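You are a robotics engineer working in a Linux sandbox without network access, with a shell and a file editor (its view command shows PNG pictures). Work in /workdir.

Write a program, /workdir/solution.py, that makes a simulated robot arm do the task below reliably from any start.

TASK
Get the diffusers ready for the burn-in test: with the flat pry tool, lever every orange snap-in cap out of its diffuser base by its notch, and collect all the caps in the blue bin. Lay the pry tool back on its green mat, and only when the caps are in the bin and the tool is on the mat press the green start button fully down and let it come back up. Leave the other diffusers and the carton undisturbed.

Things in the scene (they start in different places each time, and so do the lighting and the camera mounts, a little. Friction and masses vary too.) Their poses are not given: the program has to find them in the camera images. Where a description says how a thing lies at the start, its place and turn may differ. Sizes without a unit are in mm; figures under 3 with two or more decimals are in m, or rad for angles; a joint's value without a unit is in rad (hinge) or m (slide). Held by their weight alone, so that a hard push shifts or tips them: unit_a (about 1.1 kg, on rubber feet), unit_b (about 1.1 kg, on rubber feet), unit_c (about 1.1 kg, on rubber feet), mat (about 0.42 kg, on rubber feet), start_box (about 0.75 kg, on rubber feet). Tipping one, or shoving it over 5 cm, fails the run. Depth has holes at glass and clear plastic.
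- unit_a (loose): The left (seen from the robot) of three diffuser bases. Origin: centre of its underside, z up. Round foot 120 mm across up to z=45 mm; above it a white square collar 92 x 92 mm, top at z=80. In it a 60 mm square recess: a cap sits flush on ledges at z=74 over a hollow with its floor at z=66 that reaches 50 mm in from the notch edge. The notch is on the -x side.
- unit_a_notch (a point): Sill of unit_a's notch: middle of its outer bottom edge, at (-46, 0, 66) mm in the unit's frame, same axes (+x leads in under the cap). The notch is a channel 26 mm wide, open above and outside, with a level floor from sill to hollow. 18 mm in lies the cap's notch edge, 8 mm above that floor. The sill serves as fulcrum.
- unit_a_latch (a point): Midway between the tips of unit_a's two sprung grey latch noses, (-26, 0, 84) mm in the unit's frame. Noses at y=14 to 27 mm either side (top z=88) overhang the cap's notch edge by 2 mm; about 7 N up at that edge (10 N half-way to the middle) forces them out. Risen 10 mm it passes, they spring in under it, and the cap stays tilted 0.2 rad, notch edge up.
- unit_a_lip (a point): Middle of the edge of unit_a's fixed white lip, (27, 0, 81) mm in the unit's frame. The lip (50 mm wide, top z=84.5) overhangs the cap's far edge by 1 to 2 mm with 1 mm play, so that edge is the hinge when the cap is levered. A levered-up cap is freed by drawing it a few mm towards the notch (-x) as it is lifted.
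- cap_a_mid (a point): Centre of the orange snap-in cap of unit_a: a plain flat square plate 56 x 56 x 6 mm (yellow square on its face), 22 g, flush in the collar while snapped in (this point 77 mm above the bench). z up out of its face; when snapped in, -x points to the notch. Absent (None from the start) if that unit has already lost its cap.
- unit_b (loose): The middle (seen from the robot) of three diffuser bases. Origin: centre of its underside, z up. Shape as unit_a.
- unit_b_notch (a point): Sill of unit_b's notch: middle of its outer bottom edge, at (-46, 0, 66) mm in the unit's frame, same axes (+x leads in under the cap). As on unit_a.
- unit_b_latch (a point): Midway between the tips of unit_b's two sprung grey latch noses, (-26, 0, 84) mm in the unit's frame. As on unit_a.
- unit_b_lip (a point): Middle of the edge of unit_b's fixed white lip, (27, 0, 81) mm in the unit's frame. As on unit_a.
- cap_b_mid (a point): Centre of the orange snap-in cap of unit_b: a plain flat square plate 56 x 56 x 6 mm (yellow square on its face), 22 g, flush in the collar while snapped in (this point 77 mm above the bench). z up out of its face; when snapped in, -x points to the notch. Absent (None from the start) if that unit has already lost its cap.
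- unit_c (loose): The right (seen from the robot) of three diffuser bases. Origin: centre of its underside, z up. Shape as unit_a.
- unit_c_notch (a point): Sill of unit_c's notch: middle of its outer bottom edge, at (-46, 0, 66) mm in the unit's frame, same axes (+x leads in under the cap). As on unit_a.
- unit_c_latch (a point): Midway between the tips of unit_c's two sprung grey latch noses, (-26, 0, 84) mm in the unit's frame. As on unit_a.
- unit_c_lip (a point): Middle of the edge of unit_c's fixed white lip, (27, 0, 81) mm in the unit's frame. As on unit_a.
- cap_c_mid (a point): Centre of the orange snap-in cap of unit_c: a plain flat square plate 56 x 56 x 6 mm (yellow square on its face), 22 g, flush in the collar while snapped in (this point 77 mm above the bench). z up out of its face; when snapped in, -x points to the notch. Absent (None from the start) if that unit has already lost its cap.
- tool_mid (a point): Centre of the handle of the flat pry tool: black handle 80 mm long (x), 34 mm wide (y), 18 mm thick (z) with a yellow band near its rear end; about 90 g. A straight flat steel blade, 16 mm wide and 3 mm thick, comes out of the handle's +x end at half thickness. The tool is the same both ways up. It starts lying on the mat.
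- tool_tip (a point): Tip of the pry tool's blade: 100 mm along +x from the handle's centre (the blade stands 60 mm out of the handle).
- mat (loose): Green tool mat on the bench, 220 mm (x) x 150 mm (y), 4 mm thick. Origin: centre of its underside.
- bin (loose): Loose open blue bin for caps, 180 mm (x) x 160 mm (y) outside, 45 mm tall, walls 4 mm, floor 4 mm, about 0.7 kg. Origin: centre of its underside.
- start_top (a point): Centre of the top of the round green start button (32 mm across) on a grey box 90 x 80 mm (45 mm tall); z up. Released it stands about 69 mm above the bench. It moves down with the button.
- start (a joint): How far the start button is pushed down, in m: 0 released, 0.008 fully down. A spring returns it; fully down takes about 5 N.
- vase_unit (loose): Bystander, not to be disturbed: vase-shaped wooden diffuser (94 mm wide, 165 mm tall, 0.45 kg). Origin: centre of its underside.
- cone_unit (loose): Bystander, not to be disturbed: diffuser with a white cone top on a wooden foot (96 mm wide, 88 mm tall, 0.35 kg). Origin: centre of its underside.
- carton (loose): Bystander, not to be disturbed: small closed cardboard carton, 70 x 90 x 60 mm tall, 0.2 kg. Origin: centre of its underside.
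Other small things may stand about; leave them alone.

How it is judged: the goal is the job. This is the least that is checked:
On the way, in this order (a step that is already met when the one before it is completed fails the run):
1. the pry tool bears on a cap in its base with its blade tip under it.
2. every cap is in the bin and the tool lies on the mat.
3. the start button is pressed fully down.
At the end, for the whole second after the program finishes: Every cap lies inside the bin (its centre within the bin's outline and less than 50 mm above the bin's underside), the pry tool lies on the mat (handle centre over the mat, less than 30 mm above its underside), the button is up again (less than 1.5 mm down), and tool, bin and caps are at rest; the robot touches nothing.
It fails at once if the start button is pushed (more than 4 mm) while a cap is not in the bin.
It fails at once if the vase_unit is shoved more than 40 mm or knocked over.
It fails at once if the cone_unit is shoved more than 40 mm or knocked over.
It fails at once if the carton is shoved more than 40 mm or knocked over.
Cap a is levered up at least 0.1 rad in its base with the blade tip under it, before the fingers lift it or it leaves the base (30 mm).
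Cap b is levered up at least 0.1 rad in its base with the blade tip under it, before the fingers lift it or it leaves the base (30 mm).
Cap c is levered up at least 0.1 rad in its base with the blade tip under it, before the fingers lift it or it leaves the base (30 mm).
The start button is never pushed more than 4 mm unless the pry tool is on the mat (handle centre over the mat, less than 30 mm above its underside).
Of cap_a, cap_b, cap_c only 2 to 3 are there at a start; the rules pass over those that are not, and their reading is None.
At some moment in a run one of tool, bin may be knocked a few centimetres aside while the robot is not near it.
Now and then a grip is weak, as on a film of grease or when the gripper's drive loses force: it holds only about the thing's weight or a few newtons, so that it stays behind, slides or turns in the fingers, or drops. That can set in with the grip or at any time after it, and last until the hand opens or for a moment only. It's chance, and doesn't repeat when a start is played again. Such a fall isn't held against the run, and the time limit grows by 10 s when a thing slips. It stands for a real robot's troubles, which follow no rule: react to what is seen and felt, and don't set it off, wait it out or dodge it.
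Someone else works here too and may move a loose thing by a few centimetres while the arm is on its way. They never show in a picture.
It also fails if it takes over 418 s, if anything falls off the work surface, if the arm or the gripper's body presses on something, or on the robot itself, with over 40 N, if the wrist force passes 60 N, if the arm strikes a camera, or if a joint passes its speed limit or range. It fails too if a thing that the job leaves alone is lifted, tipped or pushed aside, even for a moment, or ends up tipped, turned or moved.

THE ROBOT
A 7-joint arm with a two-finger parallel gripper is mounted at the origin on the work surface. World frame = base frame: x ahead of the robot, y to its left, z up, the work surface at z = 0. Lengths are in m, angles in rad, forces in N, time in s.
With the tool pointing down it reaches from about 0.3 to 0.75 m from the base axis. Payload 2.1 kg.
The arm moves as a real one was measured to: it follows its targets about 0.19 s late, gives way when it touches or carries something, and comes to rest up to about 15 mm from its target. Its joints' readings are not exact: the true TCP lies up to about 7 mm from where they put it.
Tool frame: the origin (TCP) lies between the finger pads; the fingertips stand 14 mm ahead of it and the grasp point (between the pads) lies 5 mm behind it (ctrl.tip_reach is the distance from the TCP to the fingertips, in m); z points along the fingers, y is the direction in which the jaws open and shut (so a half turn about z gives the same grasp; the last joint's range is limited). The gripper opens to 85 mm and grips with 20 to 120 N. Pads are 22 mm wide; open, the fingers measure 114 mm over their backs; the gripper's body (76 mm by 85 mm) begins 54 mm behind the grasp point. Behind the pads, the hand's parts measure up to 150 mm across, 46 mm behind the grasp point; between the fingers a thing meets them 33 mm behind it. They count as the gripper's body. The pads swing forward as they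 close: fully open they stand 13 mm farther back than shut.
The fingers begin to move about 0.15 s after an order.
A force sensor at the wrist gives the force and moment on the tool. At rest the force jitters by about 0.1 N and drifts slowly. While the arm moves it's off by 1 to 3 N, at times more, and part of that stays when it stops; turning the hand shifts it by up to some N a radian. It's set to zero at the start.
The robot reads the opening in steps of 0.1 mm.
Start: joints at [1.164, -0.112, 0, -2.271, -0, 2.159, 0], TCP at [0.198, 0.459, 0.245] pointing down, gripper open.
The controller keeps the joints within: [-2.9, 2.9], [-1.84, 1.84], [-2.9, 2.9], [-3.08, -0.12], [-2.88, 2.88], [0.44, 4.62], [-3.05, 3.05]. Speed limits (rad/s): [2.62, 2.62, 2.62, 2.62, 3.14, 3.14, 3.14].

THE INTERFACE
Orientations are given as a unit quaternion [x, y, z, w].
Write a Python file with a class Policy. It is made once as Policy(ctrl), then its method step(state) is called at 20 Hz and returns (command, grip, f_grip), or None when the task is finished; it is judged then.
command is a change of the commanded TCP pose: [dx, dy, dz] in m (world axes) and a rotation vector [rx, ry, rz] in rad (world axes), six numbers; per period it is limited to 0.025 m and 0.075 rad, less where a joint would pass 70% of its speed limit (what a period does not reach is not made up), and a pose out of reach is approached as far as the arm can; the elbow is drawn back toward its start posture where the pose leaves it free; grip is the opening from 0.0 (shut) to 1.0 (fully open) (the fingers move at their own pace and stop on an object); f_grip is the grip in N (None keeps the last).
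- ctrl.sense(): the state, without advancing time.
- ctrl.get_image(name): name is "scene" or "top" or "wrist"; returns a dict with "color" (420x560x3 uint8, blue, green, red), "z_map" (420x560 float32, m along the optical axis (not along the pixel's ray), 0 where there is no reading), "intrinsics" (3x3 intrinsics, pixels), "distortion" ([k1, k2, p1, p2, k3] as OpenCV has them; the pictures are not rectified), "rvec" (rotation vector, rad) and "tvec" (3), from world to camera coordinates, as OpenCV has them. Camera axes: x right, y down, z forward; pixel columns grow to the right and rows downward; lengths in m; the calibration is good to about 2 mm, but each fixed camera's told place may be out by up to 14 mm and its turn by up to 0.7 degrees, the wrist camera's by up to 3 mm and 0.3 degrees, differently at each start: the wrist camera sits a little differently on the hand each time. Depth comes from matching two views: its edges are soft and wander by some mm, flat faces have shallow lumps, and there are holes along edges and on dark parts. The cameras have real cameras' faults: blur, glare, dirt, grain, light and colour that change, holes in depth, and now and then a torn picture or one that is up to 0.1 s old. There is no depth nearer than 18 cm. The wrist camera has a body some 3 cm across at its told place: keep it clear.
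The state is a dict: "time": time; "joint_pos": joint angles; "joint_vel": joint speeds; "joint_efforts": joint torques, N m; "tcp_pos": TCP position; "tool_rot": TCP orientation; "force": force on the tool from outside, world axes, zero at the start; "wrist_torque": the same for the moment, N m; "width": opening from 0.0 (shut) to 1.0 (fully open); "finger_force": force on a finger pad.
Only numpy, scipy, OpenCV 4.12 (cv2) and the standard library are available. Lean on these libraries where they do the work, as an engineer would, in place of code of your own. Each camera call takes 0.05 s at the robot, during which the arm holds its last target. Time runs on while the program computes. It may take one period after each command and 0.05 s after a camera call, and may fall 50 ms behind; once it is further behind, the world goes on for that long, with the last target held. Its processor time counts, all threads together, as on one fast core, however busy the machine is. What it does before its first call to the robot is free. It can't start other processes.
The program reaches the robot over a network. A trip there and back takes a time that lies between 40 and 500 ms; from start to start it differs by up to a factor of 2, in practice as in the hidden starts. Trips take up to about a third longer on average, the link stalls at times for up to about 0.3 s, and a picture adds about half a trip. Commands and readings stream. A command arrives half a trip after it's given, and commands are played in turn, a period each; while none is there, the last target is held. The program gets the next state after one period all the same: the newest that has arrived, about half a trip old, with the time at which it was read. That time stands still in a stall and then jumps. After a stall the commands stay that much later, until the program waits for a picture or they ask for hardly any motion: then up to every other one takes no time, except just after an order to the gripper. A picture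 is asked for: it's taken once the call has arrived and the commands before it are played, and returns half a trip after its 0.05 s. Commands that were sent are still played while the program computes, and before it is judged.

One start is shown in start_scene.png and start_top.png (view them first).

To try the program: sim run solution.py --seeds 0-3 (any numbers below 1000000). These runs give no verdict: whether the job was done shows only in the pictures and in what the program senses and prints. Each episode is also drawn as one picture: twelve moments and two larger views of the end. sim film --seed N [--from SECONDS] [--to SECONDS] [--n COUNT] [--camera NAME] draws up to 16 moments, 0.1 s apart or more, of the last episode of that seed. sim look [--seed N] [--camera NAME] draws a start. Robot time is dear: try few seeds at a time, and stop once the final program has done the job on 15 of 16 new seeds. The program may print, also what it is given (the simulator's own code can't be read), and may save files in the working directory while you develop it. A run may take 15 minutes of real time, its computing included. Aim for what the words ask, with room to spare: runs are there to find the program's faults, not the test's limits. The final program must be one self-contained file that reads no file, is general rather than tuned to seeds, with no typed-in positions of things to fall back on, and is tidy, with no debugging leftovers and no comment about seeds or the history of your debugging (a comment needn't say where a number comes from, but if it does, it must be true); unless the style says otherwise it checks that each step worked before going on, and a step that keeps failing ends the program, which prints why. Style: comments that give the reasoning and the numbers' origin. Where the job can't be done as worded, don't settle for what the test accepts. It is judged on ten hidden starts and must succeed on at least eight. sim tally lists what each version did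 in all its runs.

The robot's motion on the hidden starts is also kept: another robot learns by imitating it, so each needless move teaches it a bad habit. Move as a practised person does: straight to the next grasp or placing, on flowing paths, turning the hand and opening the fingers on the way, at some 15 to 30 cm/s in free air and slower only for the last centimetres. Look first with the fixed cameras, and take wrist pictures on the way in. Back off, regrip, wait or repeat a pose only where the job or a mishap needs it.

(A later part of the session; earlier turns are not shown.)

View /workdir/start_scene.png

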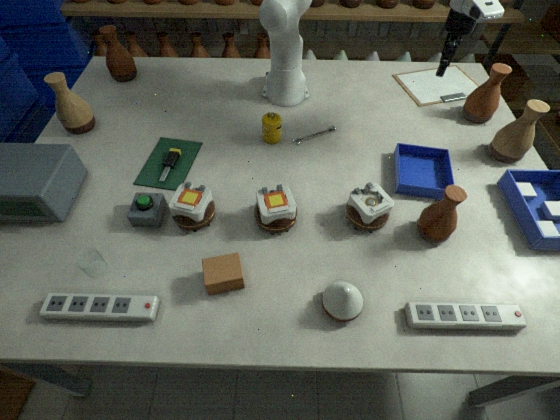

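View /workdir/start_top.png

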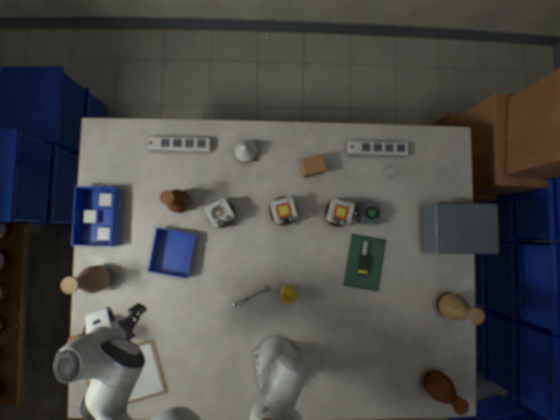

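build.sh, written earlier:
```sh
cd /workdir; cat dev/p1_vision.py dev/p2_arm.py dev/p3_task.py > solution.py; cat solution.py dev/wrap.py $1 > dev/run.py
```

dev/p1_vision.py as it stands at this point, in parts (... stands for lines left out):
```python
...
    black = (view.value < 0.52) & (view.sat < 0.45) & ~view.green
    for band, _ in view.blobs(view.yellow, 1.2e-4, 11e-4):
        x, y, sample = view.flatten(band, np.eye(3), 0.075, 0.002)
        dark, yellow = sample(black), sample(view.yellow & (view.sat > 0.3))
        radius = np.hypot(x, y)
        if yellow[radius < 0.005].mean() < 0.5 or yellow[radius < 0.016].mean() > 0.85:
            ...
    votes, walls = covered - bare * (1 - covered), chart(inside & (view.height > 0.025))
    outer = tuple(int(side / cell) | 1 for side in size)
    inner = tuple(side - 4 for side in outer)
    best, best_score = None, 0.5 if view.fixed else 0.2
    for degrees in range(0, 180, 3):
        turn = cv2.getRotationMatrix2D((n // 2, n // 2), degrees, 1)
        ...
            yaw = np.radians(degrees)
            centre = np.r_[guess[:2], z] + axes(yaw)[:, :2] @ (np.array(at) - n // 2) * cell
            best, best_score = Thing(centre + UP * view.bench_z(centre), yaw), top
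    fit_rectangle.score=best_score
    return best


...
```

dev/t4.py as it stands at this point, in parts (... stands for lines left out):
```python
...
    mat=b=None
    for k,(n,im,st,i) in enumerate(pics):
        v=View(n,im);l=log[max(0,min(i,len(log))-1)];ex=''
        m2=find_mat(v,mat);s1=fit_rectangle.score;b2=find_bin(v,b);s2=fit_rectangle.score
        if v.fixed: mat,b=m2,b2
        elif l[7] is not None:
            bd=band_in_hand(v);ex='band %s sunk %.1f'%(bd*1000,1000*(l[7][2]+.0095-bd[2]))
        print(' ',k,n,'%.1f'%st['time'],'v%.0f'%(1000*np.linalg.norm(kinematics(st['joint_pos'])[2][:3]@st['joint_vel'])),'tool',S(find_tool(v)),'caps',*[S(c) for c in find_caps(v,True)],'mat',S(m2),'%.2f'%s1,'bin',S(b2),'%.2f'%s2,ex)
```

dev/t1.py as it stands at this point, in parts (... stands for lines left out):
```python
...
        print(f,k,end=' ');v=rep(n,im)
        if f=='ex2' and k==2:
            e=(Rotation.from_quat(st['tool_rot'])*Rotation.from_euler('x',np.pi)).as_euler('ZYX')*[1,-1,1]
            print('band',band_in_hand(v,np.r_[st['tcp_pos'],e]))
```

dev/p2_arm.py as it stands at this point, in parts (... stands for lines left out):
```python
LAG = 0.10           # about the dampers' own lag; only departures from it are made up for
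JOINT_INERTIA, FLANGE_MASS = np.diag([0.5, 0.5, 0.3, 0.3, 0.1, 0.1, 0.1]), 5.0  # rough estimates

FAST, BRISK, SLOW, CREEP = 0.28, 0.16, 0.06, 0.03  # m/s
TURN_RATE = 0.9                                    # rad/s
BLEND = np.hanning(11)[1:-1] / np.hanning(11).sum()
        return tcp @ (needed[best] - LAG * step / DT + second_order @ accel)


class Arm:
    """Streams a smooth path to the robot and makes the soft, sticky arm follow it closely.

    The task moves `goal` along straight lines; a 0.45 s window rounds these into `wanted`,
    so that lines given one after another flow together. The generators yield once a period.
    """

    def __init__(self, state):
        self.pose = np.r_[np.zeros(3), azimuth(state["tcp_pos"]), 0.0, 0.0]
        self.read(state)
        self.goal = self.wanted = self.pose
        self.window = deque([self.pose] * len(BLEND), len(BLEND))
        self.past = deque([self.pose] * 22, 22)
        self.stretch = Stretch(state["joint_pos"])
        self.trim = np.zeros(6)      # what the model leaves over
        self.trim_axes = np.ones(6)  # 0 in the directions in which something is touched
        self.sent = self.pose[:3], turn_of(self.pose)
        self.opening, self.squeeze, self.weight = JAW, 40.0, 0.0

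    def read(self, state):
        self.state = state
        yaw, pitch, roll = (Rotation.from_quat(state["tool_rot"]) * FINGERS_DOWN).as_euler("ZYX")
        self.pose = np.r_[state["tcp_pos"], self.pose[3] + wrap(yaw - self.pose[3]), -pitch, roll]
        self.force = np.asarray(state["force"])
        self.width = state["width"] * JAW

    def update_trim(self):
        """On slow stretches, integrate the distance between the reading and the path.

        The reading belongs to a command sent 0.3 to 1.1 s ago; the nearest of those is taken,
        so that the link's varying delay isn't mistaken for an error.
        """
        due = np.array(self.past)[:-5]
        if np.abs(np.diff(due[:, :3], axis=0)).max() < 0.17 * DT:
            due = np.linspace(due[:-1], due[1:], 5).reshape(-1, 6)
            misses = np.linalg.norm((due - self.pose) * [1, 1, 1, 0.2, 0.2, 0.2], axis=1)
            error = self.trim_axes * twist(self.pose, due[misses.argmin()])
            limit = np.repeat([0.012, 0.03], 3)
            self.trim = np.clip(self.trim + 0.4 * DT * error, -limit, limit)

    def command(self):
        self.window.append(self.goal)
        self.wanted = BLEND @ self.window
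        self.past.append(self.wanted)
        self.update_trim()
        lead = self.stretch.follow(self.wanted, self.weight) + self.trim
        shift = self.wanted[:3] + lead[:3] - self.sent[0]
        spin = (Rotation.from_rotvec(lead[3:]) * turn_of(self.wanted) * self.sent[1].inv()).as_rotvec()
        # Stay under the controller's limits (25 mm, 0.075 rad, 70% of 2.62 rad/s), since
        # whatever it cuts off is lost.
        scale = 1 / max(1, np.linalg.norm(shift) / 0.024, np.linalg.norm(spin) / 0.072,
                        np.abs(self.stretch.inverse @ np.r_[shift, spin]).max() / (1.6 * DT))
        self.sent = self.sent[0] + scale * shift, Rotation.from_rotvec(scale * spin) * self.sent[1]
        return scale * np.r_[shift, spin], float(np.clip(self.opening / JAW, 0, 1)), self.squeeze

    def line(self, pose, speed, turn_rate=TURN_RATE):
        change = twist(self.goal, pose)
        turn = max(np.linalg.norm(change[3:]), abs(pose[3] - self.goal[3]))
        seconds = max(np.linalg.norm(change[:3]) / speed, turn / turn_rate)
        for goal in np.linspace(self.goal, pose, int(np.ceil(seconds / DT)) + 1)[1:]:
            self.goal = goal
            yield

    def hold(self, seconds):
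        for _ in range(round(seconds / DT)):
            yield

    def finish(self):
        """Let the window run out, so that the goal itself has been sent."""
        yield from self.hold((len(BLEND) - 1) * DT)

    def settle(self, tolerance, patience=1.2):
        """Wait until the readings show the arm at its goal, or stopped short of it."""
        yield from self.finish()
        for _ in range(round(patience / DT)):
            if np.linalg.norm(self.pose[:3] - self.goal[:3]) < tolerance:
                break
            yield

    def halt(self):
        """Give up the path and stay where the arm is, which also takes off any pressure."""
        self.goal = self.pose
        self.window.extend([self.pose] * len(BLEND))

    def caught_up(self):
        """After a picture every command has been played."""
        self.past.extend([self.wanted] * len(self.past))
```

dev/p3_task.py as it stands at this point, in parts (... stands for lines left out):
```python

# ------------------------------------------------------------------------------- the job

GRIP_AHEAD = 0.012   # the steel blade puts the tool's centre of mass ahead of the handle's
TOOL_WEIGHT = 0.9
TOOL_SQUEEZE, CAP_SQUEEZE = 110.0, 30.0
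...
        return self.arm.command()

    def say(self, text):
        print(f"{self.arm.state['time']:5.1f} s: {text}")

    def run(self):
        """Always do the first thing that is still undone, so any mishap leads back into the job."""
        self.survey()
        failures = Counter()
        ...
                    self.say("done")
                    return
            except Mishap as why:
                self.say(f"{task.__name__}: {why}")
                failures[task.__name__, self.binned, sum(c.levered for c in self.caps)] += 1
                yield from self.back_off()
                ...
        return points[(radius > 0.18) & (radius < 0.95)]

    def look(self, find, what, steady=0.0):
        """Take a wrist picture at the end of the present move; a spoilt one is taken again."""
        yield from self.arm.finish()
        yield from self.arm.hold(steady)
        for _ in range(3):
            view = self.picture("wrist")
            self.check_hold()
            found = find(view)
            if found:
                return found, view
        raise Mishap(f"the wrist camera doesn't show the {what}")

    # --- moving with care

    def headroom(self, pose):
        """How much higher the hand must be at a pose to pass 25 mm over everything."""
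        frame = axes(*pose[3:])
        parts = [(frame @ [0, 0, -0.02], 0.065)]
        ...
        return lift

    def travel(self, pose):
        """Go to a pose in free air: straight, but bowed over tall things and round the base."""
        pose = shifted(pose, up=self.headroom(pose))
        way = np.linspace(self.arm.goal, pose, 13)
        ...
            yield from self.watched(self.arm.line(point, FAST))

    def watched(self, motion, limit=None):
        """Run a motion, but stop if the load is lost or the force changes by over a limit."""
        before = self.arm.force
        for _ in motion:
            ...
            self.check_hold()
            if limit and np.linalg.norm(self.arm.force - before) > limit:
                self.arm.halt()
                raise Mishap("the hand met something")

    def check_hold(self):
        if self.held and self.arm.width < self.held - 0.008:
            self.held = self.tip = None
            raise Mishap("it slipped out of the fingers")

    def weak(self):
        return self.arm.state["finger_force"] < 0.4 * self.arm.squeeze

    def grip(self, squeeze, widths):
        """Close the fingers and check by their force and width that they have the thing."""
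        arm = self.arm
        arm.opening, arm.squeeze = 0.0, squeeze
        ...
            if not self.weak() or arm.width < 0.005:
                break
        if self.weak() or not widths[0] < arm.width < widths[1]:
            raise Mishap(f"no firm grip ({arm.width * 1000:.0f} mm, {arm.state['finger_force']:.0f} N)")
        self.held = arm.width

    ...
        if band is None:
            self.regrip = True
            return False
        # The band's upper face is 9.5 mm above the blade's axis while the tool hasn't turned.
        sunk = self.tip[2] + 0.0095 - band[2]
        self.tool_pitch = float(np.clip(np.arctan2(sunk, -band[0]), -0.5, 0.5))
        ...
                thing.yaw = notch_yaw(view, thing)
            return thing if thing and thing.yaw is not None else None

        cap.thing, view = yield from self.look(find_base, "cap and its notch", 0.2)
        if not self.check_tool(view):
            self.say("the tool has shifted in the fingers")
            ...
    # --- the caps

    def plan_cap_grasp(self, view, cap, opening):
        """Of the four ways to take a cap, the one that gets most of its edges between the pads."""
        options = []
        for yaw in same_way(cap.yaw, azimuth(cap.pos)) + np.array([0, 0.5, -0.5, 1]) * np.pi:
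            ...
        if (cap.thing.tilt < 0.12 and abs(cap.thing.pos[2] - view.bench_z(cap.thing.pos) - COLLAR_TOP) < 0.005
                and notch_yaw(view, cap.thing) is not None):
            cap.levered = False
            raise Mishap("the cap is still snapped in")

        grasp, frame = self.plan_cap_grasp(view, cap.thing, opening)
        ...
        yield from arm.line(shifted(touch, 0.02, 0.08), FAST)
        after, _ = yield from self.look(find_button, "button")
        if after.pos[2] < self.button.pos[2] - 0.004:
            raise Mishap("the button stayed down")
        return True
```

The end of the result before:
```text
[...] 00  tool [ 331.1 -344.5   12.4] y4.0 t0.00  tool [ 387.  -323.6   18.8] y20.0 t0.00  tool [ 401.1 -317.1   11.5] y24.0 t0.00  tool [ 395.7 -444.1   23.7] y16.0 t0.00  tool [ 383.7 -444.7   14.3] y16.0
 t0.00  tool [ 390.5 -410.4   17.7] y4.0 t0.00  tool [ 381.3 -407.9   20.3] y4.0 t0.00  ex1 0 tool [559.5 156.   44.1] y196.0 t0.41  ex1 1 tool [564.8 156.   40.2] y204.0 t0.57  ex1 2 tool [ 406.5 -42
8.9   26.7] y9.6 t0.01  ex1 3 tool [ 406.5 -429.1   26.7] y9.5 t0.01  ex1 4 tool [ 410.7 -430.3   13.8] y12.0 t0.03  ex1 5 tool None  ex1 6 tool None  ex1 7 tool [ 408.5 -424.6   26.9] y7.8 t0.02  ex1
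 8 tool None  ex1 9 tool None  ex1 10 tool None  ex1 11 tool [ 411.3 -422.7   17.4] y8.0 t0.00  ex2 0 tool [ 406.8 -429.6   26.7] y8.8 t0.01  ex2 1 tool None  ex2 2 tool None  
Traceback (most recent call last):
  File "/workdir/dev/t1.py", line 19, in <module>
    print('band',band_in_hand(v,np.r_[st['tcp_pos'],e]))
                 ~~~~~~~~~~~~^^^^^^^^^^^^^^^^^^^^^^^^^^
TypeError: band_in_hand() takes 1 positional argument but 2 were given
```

```bash
cd /workdir; python3 - <<'E'
s=open('dev/p1_vision.py').read()
s=s.replace("    fit_rectangle.score=best_score\n","").replace("0.5 if view.fixed else 0.2","0.45 if view.fixed else 0.12")
s=s.replace("sample(view.yellow & (view.sat > 0.3))","sample(view.yellow & (view.sat * view.value > 0.2))")
open('dev/p1_vision.py','w').write(s)
s=open('dev/t4.py').read().replace("fit_rectangle.score","0");open('dev/t4.py','w').write(s)
s=open('dev/t1.py').read().replace("band_in_hand(v,np.r_[st['tcp_pos'],e])","band_in_hand(v)");open('dev/t1.py','w').write(s)

s=open('dev/p2_arm.py').read()
a=s.index('class Arm:')
s=s[:a]+'''class Arm:
    """Streams a smooth path to the robot and makes the soft, sticky arm follow it closely.

    The task moves `goal` along straight lines; a 0.45 s window rounds these into `wanted`,
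    so that lines given one after another flow together. The generators yield once a period.
    """

    def __init__(self, state):
        self.pose = np.r_[np.zeros(3), azimuth(state["tcp_pos"]), 0.0, 0.0]
        self.forces = deque(maxlen=3)
        self.read(state)
        self.goal = self.wanted = self.pose
        self.window = deque([self.pose] * len(BLEND), len(BLEND))
        self.past = deque([self.pose] * 22, 22)
        self.stretch = Stretch(state["joint_pos"])
        self.leads = deque([np.zeros(6)] * 3, 3)
        self.trim = np.zeros(6)  # what the model leaves over
        self.touching = False    # then being off the path is no error to be trimmed away
        self.sent = self.pose[:3], turn_of(self.pose)
        self.opening, self.squeeze, self.weight = JAW, 40.0, 0.0

    def read(self, state):
        self.state = state
        yaw, pitch, roll = (Rotation.from_quat(state["tool_rot"]) * FINGERS_DOWN).as_euler("ZYX")
        self.pose = np.r_[state["tcp_pos"], self.pose[3] + wrap(yaw - self.pose[3]), -pitch, roll]
        self.forces.append(state["force"])
        self.force = np.median(self.forces, axis=0)  # even a light touch gives a single spike
        self.width = state["width"] * JAW

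    def update_trim(self):
        """On slow stretches, integrate the distance between the reading and the path.

        The reading belongs to a command sent 0.3 to 1.1 s ago; the nearest of those is taken,
        so that the link's varying delay isn't mistaken for an error.
        """
        due = np.array(self.past)[:-5]
        if not self.touching and np.abs(np.diff(due[:, :3], axis=0)).max() < 0.17 * DT:
            due = np.linspace(due[:-1], due[1:], 5).reshape(-1, 6)
            misses = np.linalg.norm((due - self.pose) * [1, 1, 1, 0.2, 0.2, 0.2], axis=1)
            error = np.clip(twist(self.pose, due[misses.argmin()]), -TRIM / 4, TRIM / 4)
            self.trim = np.clip(self.trim + 0.4 * DT * error, -TRIM, TRIM)

    def command(self):
        # The model runs a period ahead, so that its jumps at reversals can be spread over
        # three periods without coming late.
        pose = self.wanted
        self.window.append(self.goal)
        self.wanted = BLEND @ self.window
        self.past.append(self.wanted)
        self.update_trim()
        self.leads.append(self.stretch.follow(self.wanted, self.weight))
        lead = np.mean(self.leads, axis=0) + self.trim
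        shift = pose[:3] + lead[:3] - self.sent[0]
        spin = (Rotation.from_rotvec(lead[3:]) * turn_of(pose) * self.sent[1].inv()).as_rotvec()
        # Stay under the controller's limits (25 mm, 0.075 rad, 70% of 2.62 rad/s), since
        # whatever it cuts off is lost.
        scale = 1 / max(1, np.linalg.norm(shift) / 0.024, np.linalg.norm(spin) / 0.072,
                        np.abs(self.stretch.inverse @ np.r_[shift, spin]).max() / (1.5 * DT))
        self.sent = self.sent[0] + scale * shift, Rotation.from_rotvec(scale * spin) * self.sent[1]
        return scale * np.r_[shift, spin], float(np.clip(self.opening / JAW, 0, 1)), self.squeeze

    def move(self, poses, speed, turn_rate=TURN_RATE):
        """Take the goal through one pose or several, at a steady pace."""
        way = np.vstack([self.goal, poses])
        legs = np.diff(way, axis=0)
        times = np.r_[0, np.cumsum(1e-6 + np.maximum(np.linalg.norm(legs[:, :3], axis=1) / speed,
                                                     np.linalg.norm(legs[:, 3:], axis=1) / turn_rate))]
        for time in np.linspace(0, times[-1], max(1, round(times[-1] / DT)) + 1)[1:]:
            self.goal = np.array([np.interp(time, times, column) for column in way.T])
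            yield

    def hold(self, seconds):
        for _ in range(round(seconds / DT)):
            yield

    def finish(self, extra=0.0):
        """Let the window run out, so that the goal itself has been sent."""
        yield from self.hold(len(BLEND) * DT + extra)

    def halt(self):
        """Give up the path and go back to the last reading, which takes off any pressure."""
        self.window.extend([self.wanted] * len(BLEND))
        self.goal = self.pose

    def caught_up(self, state):
        """After a picture every command has been played, and the arm should be at its goal.

        If it rests farther off than friction explains, the controller has cut a command
        short (at a limit of reach or speed), and that part is owed again.
        """
        self.read(state)
        self.past.extend([self.wanted] * len(self.past))
        owed = twist(self.pose, self.wanted)
        at_rest = np.abs(state["joint_vel"]).max() < 0.02
        if at_rest and not self.touching and np.any(np.abs(owed) > 1.3 * TRIM):
            self.sent = self.sent[0] - owed[:3], Rotation.from_rotvec(-owed[3:]) * self.sent[1]
            self.past.extend([self.pose] * 3)

'''
s=s.replace("            self.past.extend([self.pose] * 3)\n","")
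s=s.replace("FAST, BRISK, SLOW, CREEP = 0.28, 0.16, 0.06, 0.03","TRIM = np.repeat([0.012, 0.03], 3)  # the most that feedback may add, in m and rad\n\nFAST, BRISK, SLOW, CREEP = 0.28, 0.17, 0.06, 0.035")
open('dev/p2_arm.py','w').write(s)
E
cat > dev/p3_task.py <<'E'

# ------------------------------------------------------------------------------- the job

GRIP_AHEAD = 0.012   # the steel blade puts the tool's centre of mass ahead of the handle's
TOOL_WEIGHT = 0.9
TOOL_SQUEEZE = 110.0  # the pads have to resist the lever's moment by friction alone
CAP_SQUEEZE = 30.0    # light, so that a cap that catches turns in the pads
ENTRY_PITCH = np.radians(-5)  # tip down, so that the tip finds the floor, not the sill
ENTRY, DEPTH = 0.009, 0.037   # tip past the sill: mid-channel, then 19 mm under the cap
# At that depth this pitch raises the cap's edge by 14 mm (10 mm passes the latch) and
# leaves the handle's rear end 15 mm above the bench.
LEVER_PITCH = np.radians(25)
PRELOAD = 0.006      # at the arm's measured 0.5 N/mm, 3 N keep the blade on floor and sill
HAND_MOMENT = 1.42   # N m on the wrist per sine of lean from hand and tool, measured
TRIES = 6


class Mishap(Exception):
    """A step didn't work; the job goes on after a fresh look."""


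class GiveUp(Exception):
    """A step keeps failing, or something can't be found at all."""


@dataclass(eq=False)
class Cap:
    thing: Thing
    levered: bool = False
    tried: bool = False  # levered at with the present grip, but the latch wasn't felt


def same_way(yaw, towards, period=np.pi / 2):
    """Of the equivalent headings of a square (or an oblong), the one nearest to another."""
    return towards + wrap(yaw - towards, period)


def nearest(things, pos, within):
    return min((t for t in things if t and apart(t.pos, pos) < within),
               key=lambda t: apart(t.pos, pos), default=None)


def underside(points, pos, yaw, opening):
    """For each point, how low the fingertips can go at a place before the hand meets it."""
    x, y, z = ((points - np.r_[pos[:2], 0]) @ axes(yaw)).T
    out = np.abs(y) - opening / 2
    # Heights above the fingertips: camera, body, the linkage flaring out, pads.
    above = np.full(len(z), np.inf)
    above[np.hypot(x - CAMERA_AT[0], y - CAMERA_AT[1]) < 0.03] = 0.115
    above[(np.abs(x) < 0.04) & (np.abs(y) < 0.045)] = 0.06
    linkage = (np.abs(x) < 0.02) & (out > 0.010) & (out < 0.036)
    above[linkage] = 0.010 + 1.5 * (out[linkage] - 0.010)
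    above[(np.abs(x) < 0.011) & (out > -0.001) & (out <= 0.010)] = 0.0
    return np.sort(z - above)


def latch_felt(stroke, sill, yaw):
    """Whether the moment about the sill peaked while the cap was forcing the noses out.

    Measured: a peak of 0.4 to 0.6 N m near a pitch of 0.22 rad, over noise of about 0.1.
    """
    side, moments, loaded = axes(yaw)[:, 1], [], []
    for pose, state in stroke:
        sensor = pose[:3] + axes(*pose[3:])[:, 2] * TCP
        moment = (state["wrist_torque"] + np.cross(sensor - sill, state["force"])) @ side
        moments.append(moment - HAND_MOMENT * np.sin(pose[4]))
        loaded.append(0.1 < pose[4] < 0.38)
    peaks = ndimage.uniform_filter1d(moments, 2)[loaded]
    return peaks.max(initial=-np.inf) - np.median(moments) > 0.2


class Policy:
    def __init__(self, ctrl):
        self.ctrl = ctrl
        self.arm = None
        self.job = self.run()
        self.tool = self.mat = self.bin = self.button = None
        self.caps = []         # those not yet in the bin
        self.binned = 0
        self.skyline = None    # points on whatever stands on the bench
        self.held = None       # width of what is in the fingers
        self.carried = None    # the cap in the fingers
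        self.tip = None        # blade tip in the hand frame, while the tool is held
        self.regrip = False    # the tool is held, but not well enough to lever with
        self.tool_pitch = 0.0  # how far it has turned in the fingers
        self.side_error = 0.0  # where the wrist camera sees the middle of the jaws
        self.upset = False     # a mishap has made what is known doubtful
        self.readings = []     # (pose, state) since a stroke began

    def step(self, state):
        if self.arm is None:
            self.arm = Arm(state)
        self.arm.read(state)
        self.readings.append((self.arm.pose, state))
        try:
            next(self.job)
        except StopIteration:
            return None
        except GiveUp as why:
            self.say(f"giving up: {why}")
            return None
        self.arm.weight = 0.0 if self.tip is None else TOOL_WEIGHT
        return self.arm.command()

    def say(self, text):
        print(f"{self.arm.state['time']:5.1f} s: {text}")

    def run(self):
        """Always do the first thing that is still undone, so any mishap leads back into the job."""
        self.first_survey()
        attempts, trouble = Counter(), None
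        while True:
            task, *subject = self.next_task()
            stage = task.__name__, self.binned, sum(cap.levered for cap in self.caps)
            attempts[stage] += 1
            if attempts[stage] > TRIES * (2 if task == self.recover else 1):
                raise GiveUp(f"no headway after {TRIES} tries; last trouble: {trouble}")
            try:
                if (yield from task(*subject)):
                    return
            except Mishap as why:
                trouble, self.upset = f"{task.__name__}: {why}", True
                self.say(trouble)

    def next_task(self):
        # Right to left: the tool starts on the right, and the wrist camera's depth has a
        # shadow on the hand's right, so each base is best approached from its right.
        caps = sorted(self.caps, key=lambda cap: azimuth(cap.thing.pos))
        seated = [cap for cap in caps if not cap.levered]
        if self.upset:
            return (self.recover,)
        if self.carried:
            return (self.bin_cap,)
        if self.tip is not None:
            return (self.lever, seated[0]) if seated and not self.regrip else (self.lay_tool,)
        if seated or not self.tool_on_mat():
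            return (self.take_tool,)
        return (self.take_cap, caps[0]) if caps else (self.press_start,)

    def tool_on_mat(self):
        return self.mat.covers(self.tool.pos, MAT, 0.01) and self.tool.pos[2] < 0.04

    def in_bin(self, thing):
        return self.bin.covers(thing.pos, BIN, 0.01) and thing.pos[2] < 0.045

    # --- looking

    def picture(self, name):
        view = View(name, self.ctrl.get_image(name))
        self.arm.caught_up(self.ctrl.sense())
        return view

    def first_survey(self):
        """Find everything with the fixed cameras, the sharper one first."""
        caps = []
        for name in ("scene", "top") * 3:
            view = self.picture(name)
            self.tool = self.tool or find_tool(view)
            self.mat = self.mat or find_mat(view)
            self.bin = self.bin or find_bin(view)
            self.button = self.button or find_button(view)
            caps += [cap for cap in find_caps(view) if not nearest(caps, cap.pos, 0.06)]
            if self.skyline is None:
                self.skyline = find_skyline(view)
            missing = [what for what in ("tool", "mat", "bin", "button") if not getattr(self, what)]
            # There are two or three caps: two are believed once both cameras have been asked.
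            if not missing and len(caps) >= (3 if name == "scene" else 2):
                break
        if missing or not caps:
            raise GiveUp(f"the fixed cameras don't show: {', '.join(missing) or 'any cap'}")
        self.caps = [Cap(thing) for thing in caps]
        self.say(f"{len(caps)} caps to do")

    def survey(self, cameras):
        """Look again, with no more cameras than it takes. True if nothing is unaccounted for."""
        tool, loose, binned = self.tool if self.tip is not None else None, [], []
        expected = [cap for cap in self.caps if cap is not self.carried]
        for name in cameras:
            view = self.picture(name)
            if view.fixed:
                self.mat = find_mat(view, self.mat) or self.mat
                self.bin = find_bin(view, self.bin) or self.bin
                self.button = find_button(view) or self.button
            tool = tool or find_tool(view)
            for thing in find_caps(view, True):
                in_hand = self.carried and np.linalg.norm(thing.pos - self.arm.pose[:3]) < 0.06
                if not in_hand and not nearest(loose + binned, thing.pos, 0.045):
                    (binned if self.in_bin(thing) else loose).append(thing)
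            if view.fixed and tool and len(loose) >= len(expected) and (binned or not self.binned):
                break
        self.tool = tool or self.tool

        unseen = []
        for cap in expected:
            thing = nearest(loose, cap.thing.pos, 0.07)
            if thing:
                cap.thing = thing
                loose = [other for other in loose if other is not thing]
            else:
                unseen.append(cap)
        for cap in [cap for cap in unseen if cap.levered]:
            if loose:  # it has fallen somewhere else
                cap.thing = loose.pop()
                unseen.remove(cap)
            elif binned and self.bin.covers(cap.thing.pos, BIN, -0.05):  # it fell into the bin
                self.count_binned(cap)
                unseen.remove(cap)
        # What is left over was missed at the start, or has come back out of the bin.
        self.caps += [Cap(thing, abs(thing.pos[2] - COLLAR_TOP) > 0.015) for thing in loose]
        return tool is not None and not unseen

    def count_binned(self, cap):
        self.caps.remove(cap)
        self.binned += 1
        self.say(f"cap {self.binned} is in the bin")

    def look(self, find, what, steady=0.1):
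        """Take a wrist picture at the end of the present move; a spoilt one is taken again.

        A picture can be 0.1 s older than its pose, so the arm is let come to rest first.
        """
        yield from self.watched(self.arm.finish(steady))
        for _ in range(3):
            view = self.picture("wrist")
            self.check_hold()
            found = find(view)
            if found:
                return found, view
        raise Mishap(f"the wrist camera doesn't show the {what}")

    # --- moving with care

    def headroom(self, pose):
        """How much higher the hand must be at a pose to pass 25 mm over everything."""
        frame = axes(*pose[3:])
        parts = [([0, 0, -0.02], 0.065), (CAMERA_AT - 0.02 * UP, 0.04)]
        if self.tip is not None:
            parts.append((self.tip, 0.04))
        lift = 0.0
        for offset, radius in parts:
            at = pose[:3] + frame @ offset
            under = self.skyline[apart(self.skyline.T, at) < radius]
            lift = max(lift, under[:, 2].max(initial=0.0) + 0.025 - at[2])
        return lift

    def travel(self, pose):
        """Go to a pose in free air: straight, but bowed over tall things and round the base."""
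        way = np.linspace(self.arm.goal, shifted(pose, up=self.headroom(pose)), 13)
        bow = np.sin(np.linspace(0, np.pi, 13))
        radius = np.hypot(*way[:, :2].T)
        wide_of_base = min(0.38, radius[0], radius[-1]) - radius.min()
        way[:, :2] *= (1 + bow * wide_of_base / radius)[:, None]
        way[:, 2] += bow * max(self.headroom(p) / b for p, b in zip(way[2:-2], bow[2:-2]))
        yield from self.watched(self.arm.move(way[1:], FAST), 20)

    def descend(self, pose, limit=14):
        """Come down on a pose from straight above, slowly only for the last 12 mm."""
        arm = self.arm
        yield from self.watched(arm.move([shifted(pose, up=0.045), shifted(pose, up=0.012)], BRISK), limit)
        yield from self.watched(arm.move(pose, SLOW), limit)
        arm.touching = True
        yield from self.watched(arm.finish(), limit)

    def rise(self, height):
        """Straight up to a height, or by 30 mm if it's already there."""
        goal = self.arm.goal
        yield from self.watched(self.arm.move(shifted(goal, up=max(0.03, height - goal[2])), FAST))
        self.arm.touching = False

    def watched(self, motion, limit=np.inf):
        """Run a motion, but stop if the load is lost or the force changes by over a limit."""
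        before = self.arm.force
        for _ in motion:
            yield
            self.check_hold()
            if np.linalg.norm(self.arm.force - before) > limit:
                self.arm.halt()
                raise Mishap("the hand met something")

    def check_hold(self):
        if self.held and self.arm.width < self.held - 0.008:
            # Until it is seen again, it is taken to lie under where the hand was.
            lost = self.carried.thing if self.carried else self.tool
            if self.arm.pose[2] > lost.pos[2] + 0.04 or apart(self.arm.pose, lost.pos) > 0.04:
                lost.pos = np.r_[self.arm.pose[:2], 0.02]
            self.held = self.tip = self.carried = None
            raise Mishap("it slipped out of the fingers")

    def weak(self):
        return self.arm.state["finger_force"] < 0.4 * self.arm.squeeze

    def grip(self, squeeze, least, most):
        """Close the fingers and check by their force and width that they have the thing."""
        arm = self.arm
        arm.opening, arm.squeeze = 0.0, squeeze
        for _ in range(round(1.6 / DT)):
            width = arm.width
            yield
            if arm.width < least or (arm.width < most and not self.weak() and width - arm.width < 0.003):
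                break
        if self.weak() or not least < arm.width < most:
            raise Mishap(f"no firm grip ({arm.width * 1000:.0f} mm, {arm.state['finger_force']:.0f} N)")
        self.held = arm.width

    def release(self, opening):
        """Open the fingers. They start 0.15 s after the order, a little before the arm would."""
        self.arm.opening = opening
        self.held = self.tip = self.carried = None
        yield from self.arm.hold(0.2)

    def recover(self):
        """After a mishap: let go of what isn't held properly, rise, and look at everything."""
        arm = self.arm
        self.upset = False
        if self.held is None:
            yield from self.release(max(arm.opening, 0.06, min(arm.width + 0.012, JAW)))
        if arm.goal[2] < 0.15:
            yield from self.rise(0.16)
        arm.touching = False
        yield from self.watched(arm.finish())
        if not self.survey(("wrist", "scene", "top")):
            # The arm may be what hides it: swing 0.6 rad round the base and look again.
            yaw = azimuth(arm.goal) - np.copysign(0.6, arm.goal[1])
            yield from self.travel(hand(axes(yaw) @ [0.42, 0, 0.24], yaw))
            yield from self.watched(arm.finish())
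            self.survey(("scene", "top"))

    def floor_for(self, view, pos, yaw, opening):
        """The lowest that the fingertips can go at a place."""
        # The wrist picture's 40 highest points are left out as stray depth. Tall things may
        # be behind the fingers in it, so those come from the fixed camera.
        close = underside(view.near(pos, 0.11), pos, yaw, opening)[:-40]
        tall = underside(self.skyline[self.skyline[:, 2] > 0.11], pos, yaw, opening)
        return max(view.bench_z(pos), *close[-1:], *tall[-1:])

    # --- the tool

    def look_at_tool(self):
        # From 0.11 m above, the whole handle shows clear of the fingers and has depth.
        above = self.tool.pos + axes(self.tool.yaw) @ [GRIP_AHEAD + 0.01, 0, 0.11]
        yield from self.travel(hand(above, self.tool.yaw))
        self.tool, view = yield from self.look(
            lambda view: nearest([find_tool(view)], self.tool.pos, 0.15), "tool")
        return view

    def take_tool(self):
        arm = self.arm
        arm.opening = opening = 0.060
        view = yield from self.look_at_tool()
        tool = self.tool
        frame = axes_on(tool.normal, tool.yaw)
        centre = tool.pos - frame[:, 2] * HANDLE_THICK / 2
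        tip = centre + frame[:, 0] * TIP_AHEAD

        # The fingertips go to 3 mm above the handle's underside. If something stands beside
        # its balance point, the handle is taken farther along and later gripped afresh.
        options = []
        for ahead in (GRIP_AHEAD, -0.005, 0.027, -0.022):
            spot = centre + frame[:, 0] * ahead - frame[:, 1] * self.side_error
            blocked = max(0.0, self.floor_for(view, spot, tool.yaw, opening) + 0.002 - (spot[2] - 0.006))
            spot[2] += blocked - 0.006 + finger_reach(HANDLE_WIDE)
            options.append((max(blocked, 0.005), spot))
        spot = min(options, key=lambda option: option[0])[1]
        grasp = hand(spot, tool.yaw, np.clip(np.arcsin(frame[2, 0]), -0.5, 0.5))
        yield from self.descend(grasp)
        yield from self.grip(TOOL_SQUEEZE, 0.012, 0.040)

        self.tip = (tip - arm.pose[:3]) @ axes(*arm.pose[3:]) * [1, 0, 1]
        self.tool_pitch = 0.0
        self.regrip = self.held < 0.026 or tool.tilt > 0.2 or not self.grip_in_place()
        for cap in self.caps:
            cap.tried = False
        if tip[2] < 0.09 and nearest([cap.thing for cap in self.caps], tip, 0.05):
            # It was left hanging in a notch, and is drawn out before it is lifted.
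            yield from self.watched(arm.move(shifted(grasp, -0.035, 0.002), SLOW), 10)
        yield from self.rise(0.10)
        self.say("the tool is in hand")

    def grip_in_place(self):
        return abs(self.tip[0] + GRIP_AHEAD - TIP_AHEAD) < 0.010 and abs(self.tip[2]) < 0.015

    def check_tool(self, view):
        """Update where the tool sits in the hand, and whether it has to be gripped afresh."""
        band = band_in_hand(view)
        if band is None:
            self.regrip = True
            return
        # The band's upper face is 9.5 mm above the blade's axis unless the tool has turned;
        # the light alone moves this reading by up to 2.5 mm.
        sunk = self.tip[2] + 0.0095 - band[2]
        self.tip[:2] = band[0] + BAND_BEHIND + TIP_AHEAD, band[1]
        turned = abs(sunk) > 0.0045
        self.tool_pitch = float(np.clip(np.arctan2(sunk, -band[0]), -0.5, 0.5)) if turned else 0.0
        if turned or self.weak() or not self.grip_in_place():
            self.regrip = True
        elif not self.regrip:
            self.side_error = band[1]

    def lever(self, cap):
        arm = self.arm
        # Fingers and handle hide what lies straight ahead, so the base is looked at on the
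        # way in, from 0.115 m to its right and with the hand leaning back.
        yaw = same_way(cap.thing.yaw, azimuth(cap.thing.pos))
        yield from self.travel(hand(cap.thing.pos + axes(yaw) @ [-0.06, -0.115, 0.085], yaw, 0.35))

        def find_base(view):
            thing = nearest(find_caps(view), cap.thing.pos, 0.09)
            if thing and self.seated(view, thing):
                thing.yaw = notch_yaw(view, thing)
            return thing if thing and thing.yaw is not None else None

        cap.thing, view = yield from self.look(find_base, "cap and its notch", 0.15)
        self.check_tool(view)
        if not self.seated(view, cap.thing):
            cap.levered = True
            self.say("the cap is seen to be up")
            return
        if self.regrip or cap.tried:
            self.regrip = True
            self.say("the tool has to be gripped afresh")
            return
        yaw = cap.thing.yaw
        sill = cap.thing.pos + axes(yaw) @ SILL
        tip = self.tip.copy()

        def blade(depth, height, pitch=ENTRY_PITCH):
            """The hand's pose for a height of the blade: at its tip, or tip up, over the sill."""
            frame = axes(yaw, pitch)
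            along = frame[:, 0] if pitch > 0 else axes(yaw)[:, 0]
            at = sill + UP * height + along * depth + frame[:, 2] * BLADE_THICK / 2
            return hand(at - frame @ tip, yaw, pitch)

        # Come down into the open part of the channel: a miss then only presses on the base,
        # whereas some 9 N from the side would tip it. The latches stand 22 mm above the floor.
        yield from self.watched(arm.move(blade(ENTRY, 0.055), FAST), 14)
        yield from self.watched(arm.move(blade(ENTRY, 0.022), BRISK), 14)
        yield from self.watched(arm.move(blade(ENTRY, 0.008), SLOW), 14)
        floor = yield from self.feel_floor(lambda height: blade(ENTRY, height))
        floor -= sill[2]
        if abs(floor) > 0.0055 or self.weak():
            # 14 mm or more too high is the top of the base; less, and the tool has turned.
            self.regrip = floor < 0.011
            raise Mishap(f"the blade stopped {floor * 1000:.0f} mm above the notch's floor")
        sill[2] += floor

        self.readings = []
        try:
            yield from self.watched(arm.move(blade(DEPTH, -PRELOAD), CREEP), 8)
            arc = [blade(DEPTH, -PRELOAD, pitch) for pitch in np.linspace(0, LEVER_PITCH, 8)]
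            yield from self.watched(arm.move(arc, SLOW, 0.35), 20)
            yield from self.watched(arm.hold(0.3), 20)
            out = [blade(DEPTH - 0.008, 0.002, 0.25), blade(-0.003, 0.008, 0.2)]
            yield from self.watched(arm.move(out, SLOW, 0.6), 20)
        except Mishap:
            if self.held:  # lifting with the blade still under the cap would lift the base
                yield from arm.move(shifted(arm.goal, -0.035, 0.002), SLOW)
            raise
        yield from self.watched(arm.move(blade(-0.005, 0.05, 0.25), BRISK), 10)
        arm.touching = False
        # Without the snap, the next look at this base settles whether the cap is up.
        cap.levered = latch_felt(self.readings, sill, yaw)
        cap.tried = not cap.levered
        self.say(f"levered, floor {floor * 1000:.1f}" if cap.levered else "the latch wasn't felt")

    @staticmethod
    def seated(view, cap):
        """Flat at the collar's height; a levered cap stands at 0.2 rad."""
        return cap.tilt < 0.1 and abs(cap.pos[2] - view.bench_z(cap.pos) - COLLAR_TOP) < 0.007

    def feel_floor(self, pose_at):
        """Lower the blade until its tip bears on something; returns the height of that."""
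        arm = self.arm
        self.readings = []
        arm.touching = True
        for below in (PRELOAD, PRELOAD + 0.005):
            yield from self.watched(arm.move(pose_at(-below), CREEP), 10)
            for waited, _ in enumerate(self.watched(arm.finish(0.7), 10)):
                yield
                # The first readings stem from the descent, before anything was touched.
                free = np.median([state["force"][2] for _, state in self.readings[:8]])
                still = np.ptp([pose[2] for pose, _ in self.readings[-4:]]) < 0.0008
                fresh = arm.state["time"] - self.readings[-4:][0][1]["time"] > 2 * DT
                if waited >= 6 and still and fresh and arm.force[2] - free > 1.3:
                    return (arm.pose[:3] + axes(*arm.pose[3:]) @ self.tip)[2] - BLADE_THICK / 2
        self.regrip = True
        raise Mishap("the blade found no floor")

    def lay_tool(self):
        arm = self.arm

        def place(mat):
            # Lengthwise, with the handle's centre 20 mm behind the mat's so that the blade
            # is on it too. A knock of a few centimetres then leaves the tool on the mat.
            yaw = same_way(mat.yaw, azimuth(mat.pos), np.pi)
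            offset = [TIP_AHEAD - 0.02 - self.tip[0], -self.tip[1], HANDLE_THICK / 2 - self.tip[2]]
            return hand(mat.pos + axes(yaw) @ offset, yaw)

        yield from self.travel(shifted(place(self.mat), up=0.11))
        self.mat, view = yield from self.look(lambda view: find_mat(view, self.mat), "mat", 0.0)
        self.check_tool(view)
        down = place(self.mat)
        down[4] = -self.tool_pitch
        if self.held < 0.026:
            # Gripped on edge: rolled past its tipping angle of 0.5 rad, it falls flat.
            down[2] += 0.018
            down[5] = 0.65
        laid = Thing(self.mat.pos + axes(down[3]) @ [-0.02, 0, HANDLE_THICK], down[3], UP)
        try:
            yield from self.descend(down)
        except Mishap:
            if self.held is None or arm.pose[2] > down[2] + 0.05:
                raise  # otherwise a tool that hangs crooked has just met the mat early
        self.tool = laid
        yield from self.release(0.070)
        yield from self.rise(0.10)
        self.say("the tool is on the mat")

    # --- the caps

    def plan_cap_grasp(self, view, cap, opening):
        """Of the four ways to take a cap, the one that gets most of its edges between the pads."""
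        options, radial = [], azimuth(cap.pos)
        for yaw in same_way(cap.yaw, radial) + np.array([0, 0.5, -0.5, 1]) * np.pi:
            frame = axes_on(cap.normal, yaw)
            # A tilted cap is taken half-way to its high edge, where it stands clear.
            spot = cap.pos + frame[:, 0] * np.clip(frame[2, 0] * 0.1, -0.014, 0.014)
            spot -= frame[:, 1] * self.side_error
            # 2 mm into what the cap lies on: the soft arm rides up, and a cap is only 6 mm
            # thick while the camera's height may be 3 mm out.
            tips = max(self.floor_for(view, spot, yaw, opening), spot[2] - 0.010) - 0.002
            bite = min(spot[2] - tips - abs(frame[2, 1]) * CAP / 2, 0.006)
            spot[2] = tips + finger_reach(CAP)
            options.append((bite - 0.001 * abs(yaw - radial), hand(spot, yaw), frame[2, 0]))
        return max(options, key=lambda option: option[0])[1:]

    def take_cap(self, cap):
        arm = self.arm
        arm.opening = opening = 0.070
        yaw = same_way(cap.thing.yaw, azimuth(cap.thing.pos))
        # This puts the camera 0.22 m from the cap; depth begins at 0.18 m.
        yield from self.travel(hand(cap.thing.pos + axes(yaw) @ [-0.005, 0, 0.095], yaw, 0.12))
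        cap.thing, view = yield from self.look(
            lambda view: nearest(find_caps(view, True), cap.thing.pos, 0.09), "cap")
        if self.in_bin(cap.thing):
            self.count_binned(cap)
            return
        if self.seated(view, cap.thing) and notch_yaw(view, cap.thing) is not None:
            cap.levered = False
            self.say("the cap is still snapped in")
            return

        grasp, slope = self.plan_cap_grasp(view, cap.thing, opening)
        yield from self.descend(grasp)
        yield from self.grip(CAP_SQUEEZE, CAP - 0.006, CAP + 0.006)
        self.carried = cap
        try:
            if abs(slope) > 0.1:
                # Drawn uphill, its low edge comes out from under the lip (2 mm overhang).
                yield from self.watched(arm.move(shifted(grasp, np.sign(slope) * 0.007, 0.004), 0.025), 12)
            yield from self.watched(arm.move(shifted(arm.goal, up=0.012), SLOW), 12)
        except Mishap:
            self.held = self.carried = None  # it has caught, and pulling on would lift the base
            raise
        yield from self.rise(0.12)

    def bin_cap(self):
        def place(box):
            # The cap's far edge hangs some 12 mm below the TCP; this lets it go a few mm
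            # above the floor or the caps already there.
            yaw = same_way(box.yaw, azimuth(box.pos))
            return hand(box.pos + axes(yaw) @ [-0.012, 0, 0.020 + CAP_THICK * self.binned], yaw)

        cap = self.carried
        yield from self.travel(shifted(place(self.bin), up=0.11))
        self.bin, _ = yield from self.look(lambda view: find_bin(view, self.bin), "bin", 0.0)
        yield from self.descend(place(self.bin))
        yield from self.release(CAP + 0.014)
        self.count_binned(cap)
        yield from self.rise(0.11)

    # --- the button

    def press_start(self):
        arm = self.arm
        # Pressing too early can't be undone, so first see that everything is in its place.
        yield from arm.finish()
        if not self.survey(("scene", "top")):
            yield from self.look_at_tool()
        if self.next_task()[0] != self.press_start:
            self.say("not everything is in its place yet")
            return False

        def look_for_button(view):
            return nearest([find_button(view)], self.button.pos, 0.1)

        arm.opening, arm.squeeze = 0.0, 40.0
        yaw = azimuth(self.button.pos)
        yield from self.travel(hand(self.button.pos + 0.095 * UP, yaw, 0.1))
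        self.button, _ = yield from self.look(look_for_button, "button")
        touch = hand(self.button.pos + axes(yaw) @ [0, -self.side_error, self.ctrl.tip_reach], yaw)
        yield from self.watched(arm.move([shifted(touch, up=0.04), shifted(touch, up=0.01)], BRISK), 14)
        # Aiming 22 mm past the end of the travel loads the soft arm to about 12 N.
        self.readings, free, arm.touching = [], arm.force[2], True
        yield from self.watched(arm.move(shifted(touch, up=-BUTTON_TRAVEL - 0.022), 0.045), 35)
        yield from self.watched(arm.finish(0.1), 35)
        yield from arm.move(touch, 0.1)
        yield from self.rise(touch[2] + 0.07)
        after, _ = yield from self.look(look_for_button, "button", 0.0)

        # Well over the spring's 5 N, that far down, can only be the end stop.
        pressed = ndimage.median_filter([state["force"][2] for _, state in self.readings], 5).max() - free
        sunk = touch[2] - min(pose[2] for pose, _ in self.readings)
        if pressed < 8 or abs(sunk - BUTTON_TRAVEL) > 0.007:
            raise Mishap(f"the button didn't reach its stop ({pressed:.0f} N, {sunk * 1000:.0f} mm)")
        if after.pos[2] < self.button.pos[2] - 0.004:
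            raise Mishap("the button stayed down")
        self.say(f"done: the button took {pressed:.0f} N at {sunk * 1000:.0f} mm and is up again")
        return True
E
cat >> dev/p1_vision.py <<'E'

def find_skyline(view):
    """Points on whatever stands on the bench; anything over 0.2 m or near the origin is the robot."""
    solid = cv2.erode(((view.height > 0.03) & (view.height < 0.2)).astype(np.uint8), np.ones((3, 3)))
    points = view.points[::2, ::2][solid[::2, ::2] > 0]
    radius = np.hypot(*points[:, :2].T)
    return points[(radius > 0.18) & (radius < 0.95)]

E
sh dev/build.sh; python3 dev/t1.py | grep -o "^ex[12] [0-9]*\|tool [^m]*" | tr '\n' ' ' | fold -w 200; time sim run dev/run.py --seeds 5-8
```

```text
tool [ 425.8 -327.8   19.5] y12.0 t0.00  tool [ 433.2 -331.2   16.7] y12.0 t0.00  tool [ 410.5 -427.6   18.9] y12.0 t0.00  tool [ 401.4 -416.5   20.3] y12.0 t0.00  tool [ 321.6 -341.3   21. ] y4.0 t0.
00  tool [ 331.1 -344.5   12.4] y4.0 t0.00  tool [ 387.  -323.6   18.8] y20.0 t0.00  tool [ 401.1 -317.1   11.5] y24.0 t0.00  tool [ 395.7 -444.1   23.7] y16.0 t0.00  tool [ 383.7 -444.7   14.3] y16.0
 t0.00  tool [ 390.5 -410.4   17.7] y4.0 t0.00  tool [ 381.3 -407.9   20.3] y4.0 t0.00  ex1 0 tool None  ex1 1 tool None  ex1 2 tool [ 406.5 -428.9   26.7] y9.6 t0.01  ex1 3 tool [ 406.5 -429.1   26.7
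] y9.5 t0.01  ex1 4 tool [ 410.7 -430.3   13.8] y12.0 t0.03  ex1 5 tool None  ex1 6 tool None  ex1 7 tool [ 408.5 -424.6   26.9] y7.8 t0.02  ex1 8 tool None  ex1 9 tool None  ex1 10 tool None  ex1 11 
tool [ 411.3 -422.7   17.4] y8.0 t0.00  ex2 0 tool [ 406.8 -429.6   26.7] y8.8 t0.01  ex2 1 tool None  ex2 2 tool None  ex2 3 tool [ 407.5 -430.8   26.9] y6.5 t0.02  ex2 4 tool None  ex2 5 tool None  
ex2 6 tool None  ex2 7 tool [ 413.  -427.8   20. ] y8.0 t0.00  ex2 8 tool [ 402.7 -418.7   17.6] y8.0 t0.00  ex2 9 tool None  ex2 10 tool None  ex2 11 tool None  seed 5: ran (77.09 s, 0.33 s of it while the program computed)
  peaks (forces smoothed over 0.04 s; joint_speed as a share of its limit): {'wrist_N': 14.98, 'joint_speed': 0.54}; upsets: ['bin knocked at 56.1 s']
  printed:
      0.4 s: 3 caps to do
      7.3 s: the tool is in hand
     16.1 s: levered, floor -0.8
     24.4 s: levered, floor -0.7
     33.4 s: levered, floor -1.0
     38.4 s: the tool is on the mat
     48.5 s: cap 1 is in the bin
     59.1 s: cap 2 is in the bin
     68.3 s: cap 3 is in the bin
     75.5 s: done: the button took 14 N at 6 mm and is up again
    /workdir/data/r_223498_13686.pkl
seed 6: ran (76.25 s, 0.38 s of it while the program computed)
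  peaks (forces smoothed over 0.04 s; joint_speed as a share of its limit): {'wrist_N': 15.0, 'joint_speed': 0.39}; upsets: ['tool knocked at 36.2 s']
  printed:
      0.8 s: 3 caps to do
      5.9 s: the tool is in hand
     15.2 s: levered, floor -0.4
     23.3 s: levered, floor 0.0
     31.3 s: levered, floor -0.0
     34.9 s: the tool is on the mat
     44.5 s: cap 1 is in the bin
     55.0 s: cap 2 is in the bin
     65.5 s: cap 3 is in the bin
     74.8 s: done: the button took 14 N at 10 mm and is up again
    /workdir/data/r_223498_13687.pkl
seed 7: ran (66.53 s, 0.3 s of it while the program computed)
  peaks (forces smoothed over 0.04 s; joint_speed as a share of its limit): {'wrist_N': 16.01, 'joint_speed': 0.58}; upsets: ['tool knocked at 39.4 s']
  printed:
      0.9 s: 2 caps to do
      5.6 s: the tool is in hand
     14.8 s: levered, floor 0.1
     16.7 s: the tool has to be gripped afresh
     21.1 s: the tool is on the mat
     25.5 s: the tool is in hand
     34.1 s: levered, floor -0.7
     38.0 s: the tool is on the mat
     47.2 s: cap 1 is in the bin
     56.5 s: cap 2 is in the bin
     65.0 s: done: the button took 15 N at 9 mm and is up again
    /workdir/data/r_223481_13689.pkl
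seed 8: ran (102.27 s, 0.33 s of it while the program computed)
  peaks (forces smoothed over 0.04 s; joint_speed as a share of its limit): {'wrist_N': 12.3, 'joint_speed': 0.43}; upsets: ['bin knocked at 15.6 s', 'bin was moved 16 mm at 69.6 s']
  printed:
      0.4 s: 3 caps to do
      7.2 s: the tool is in hand
      9.8 s: the tool has to be gripped afresh
     13.9 s: the tool is on the mat
     18.7 s: the tool is in hand
     21.3 s: the tool has to be gripped afresh
     25.3 s: the tool is on the mat
     30.2 s: the tool is in hand
     39.5 s: levered, floor -1.6
     48.4 s: levered, floor -1.5
     56.4 s: levered, floor -1.4
     61.5 s: the tool is on the mat
     72.2 s: cap 1 is in the bin
     83.1 s: cap 2 is in the bin
     93.2 s: cap 3 is in the bin
    100.7 s: done: the button took 12 N at 9 mm and is up again
    /workdir/data/r_223539_13690.pkl
seed 5 drawn, picture: /workdir/pics/film_17_5.png
seed 6 drawn, picture: /workdir/pics/film_17_6.png
seed 7 drawn, picture: /workdir/pics/film_17_7.png
seed 8 drawn, picture: /workdir/pics/film_17_8.png
4 run

real	2m50.328s
user	0m0.022s
sys	0m0.015s
```

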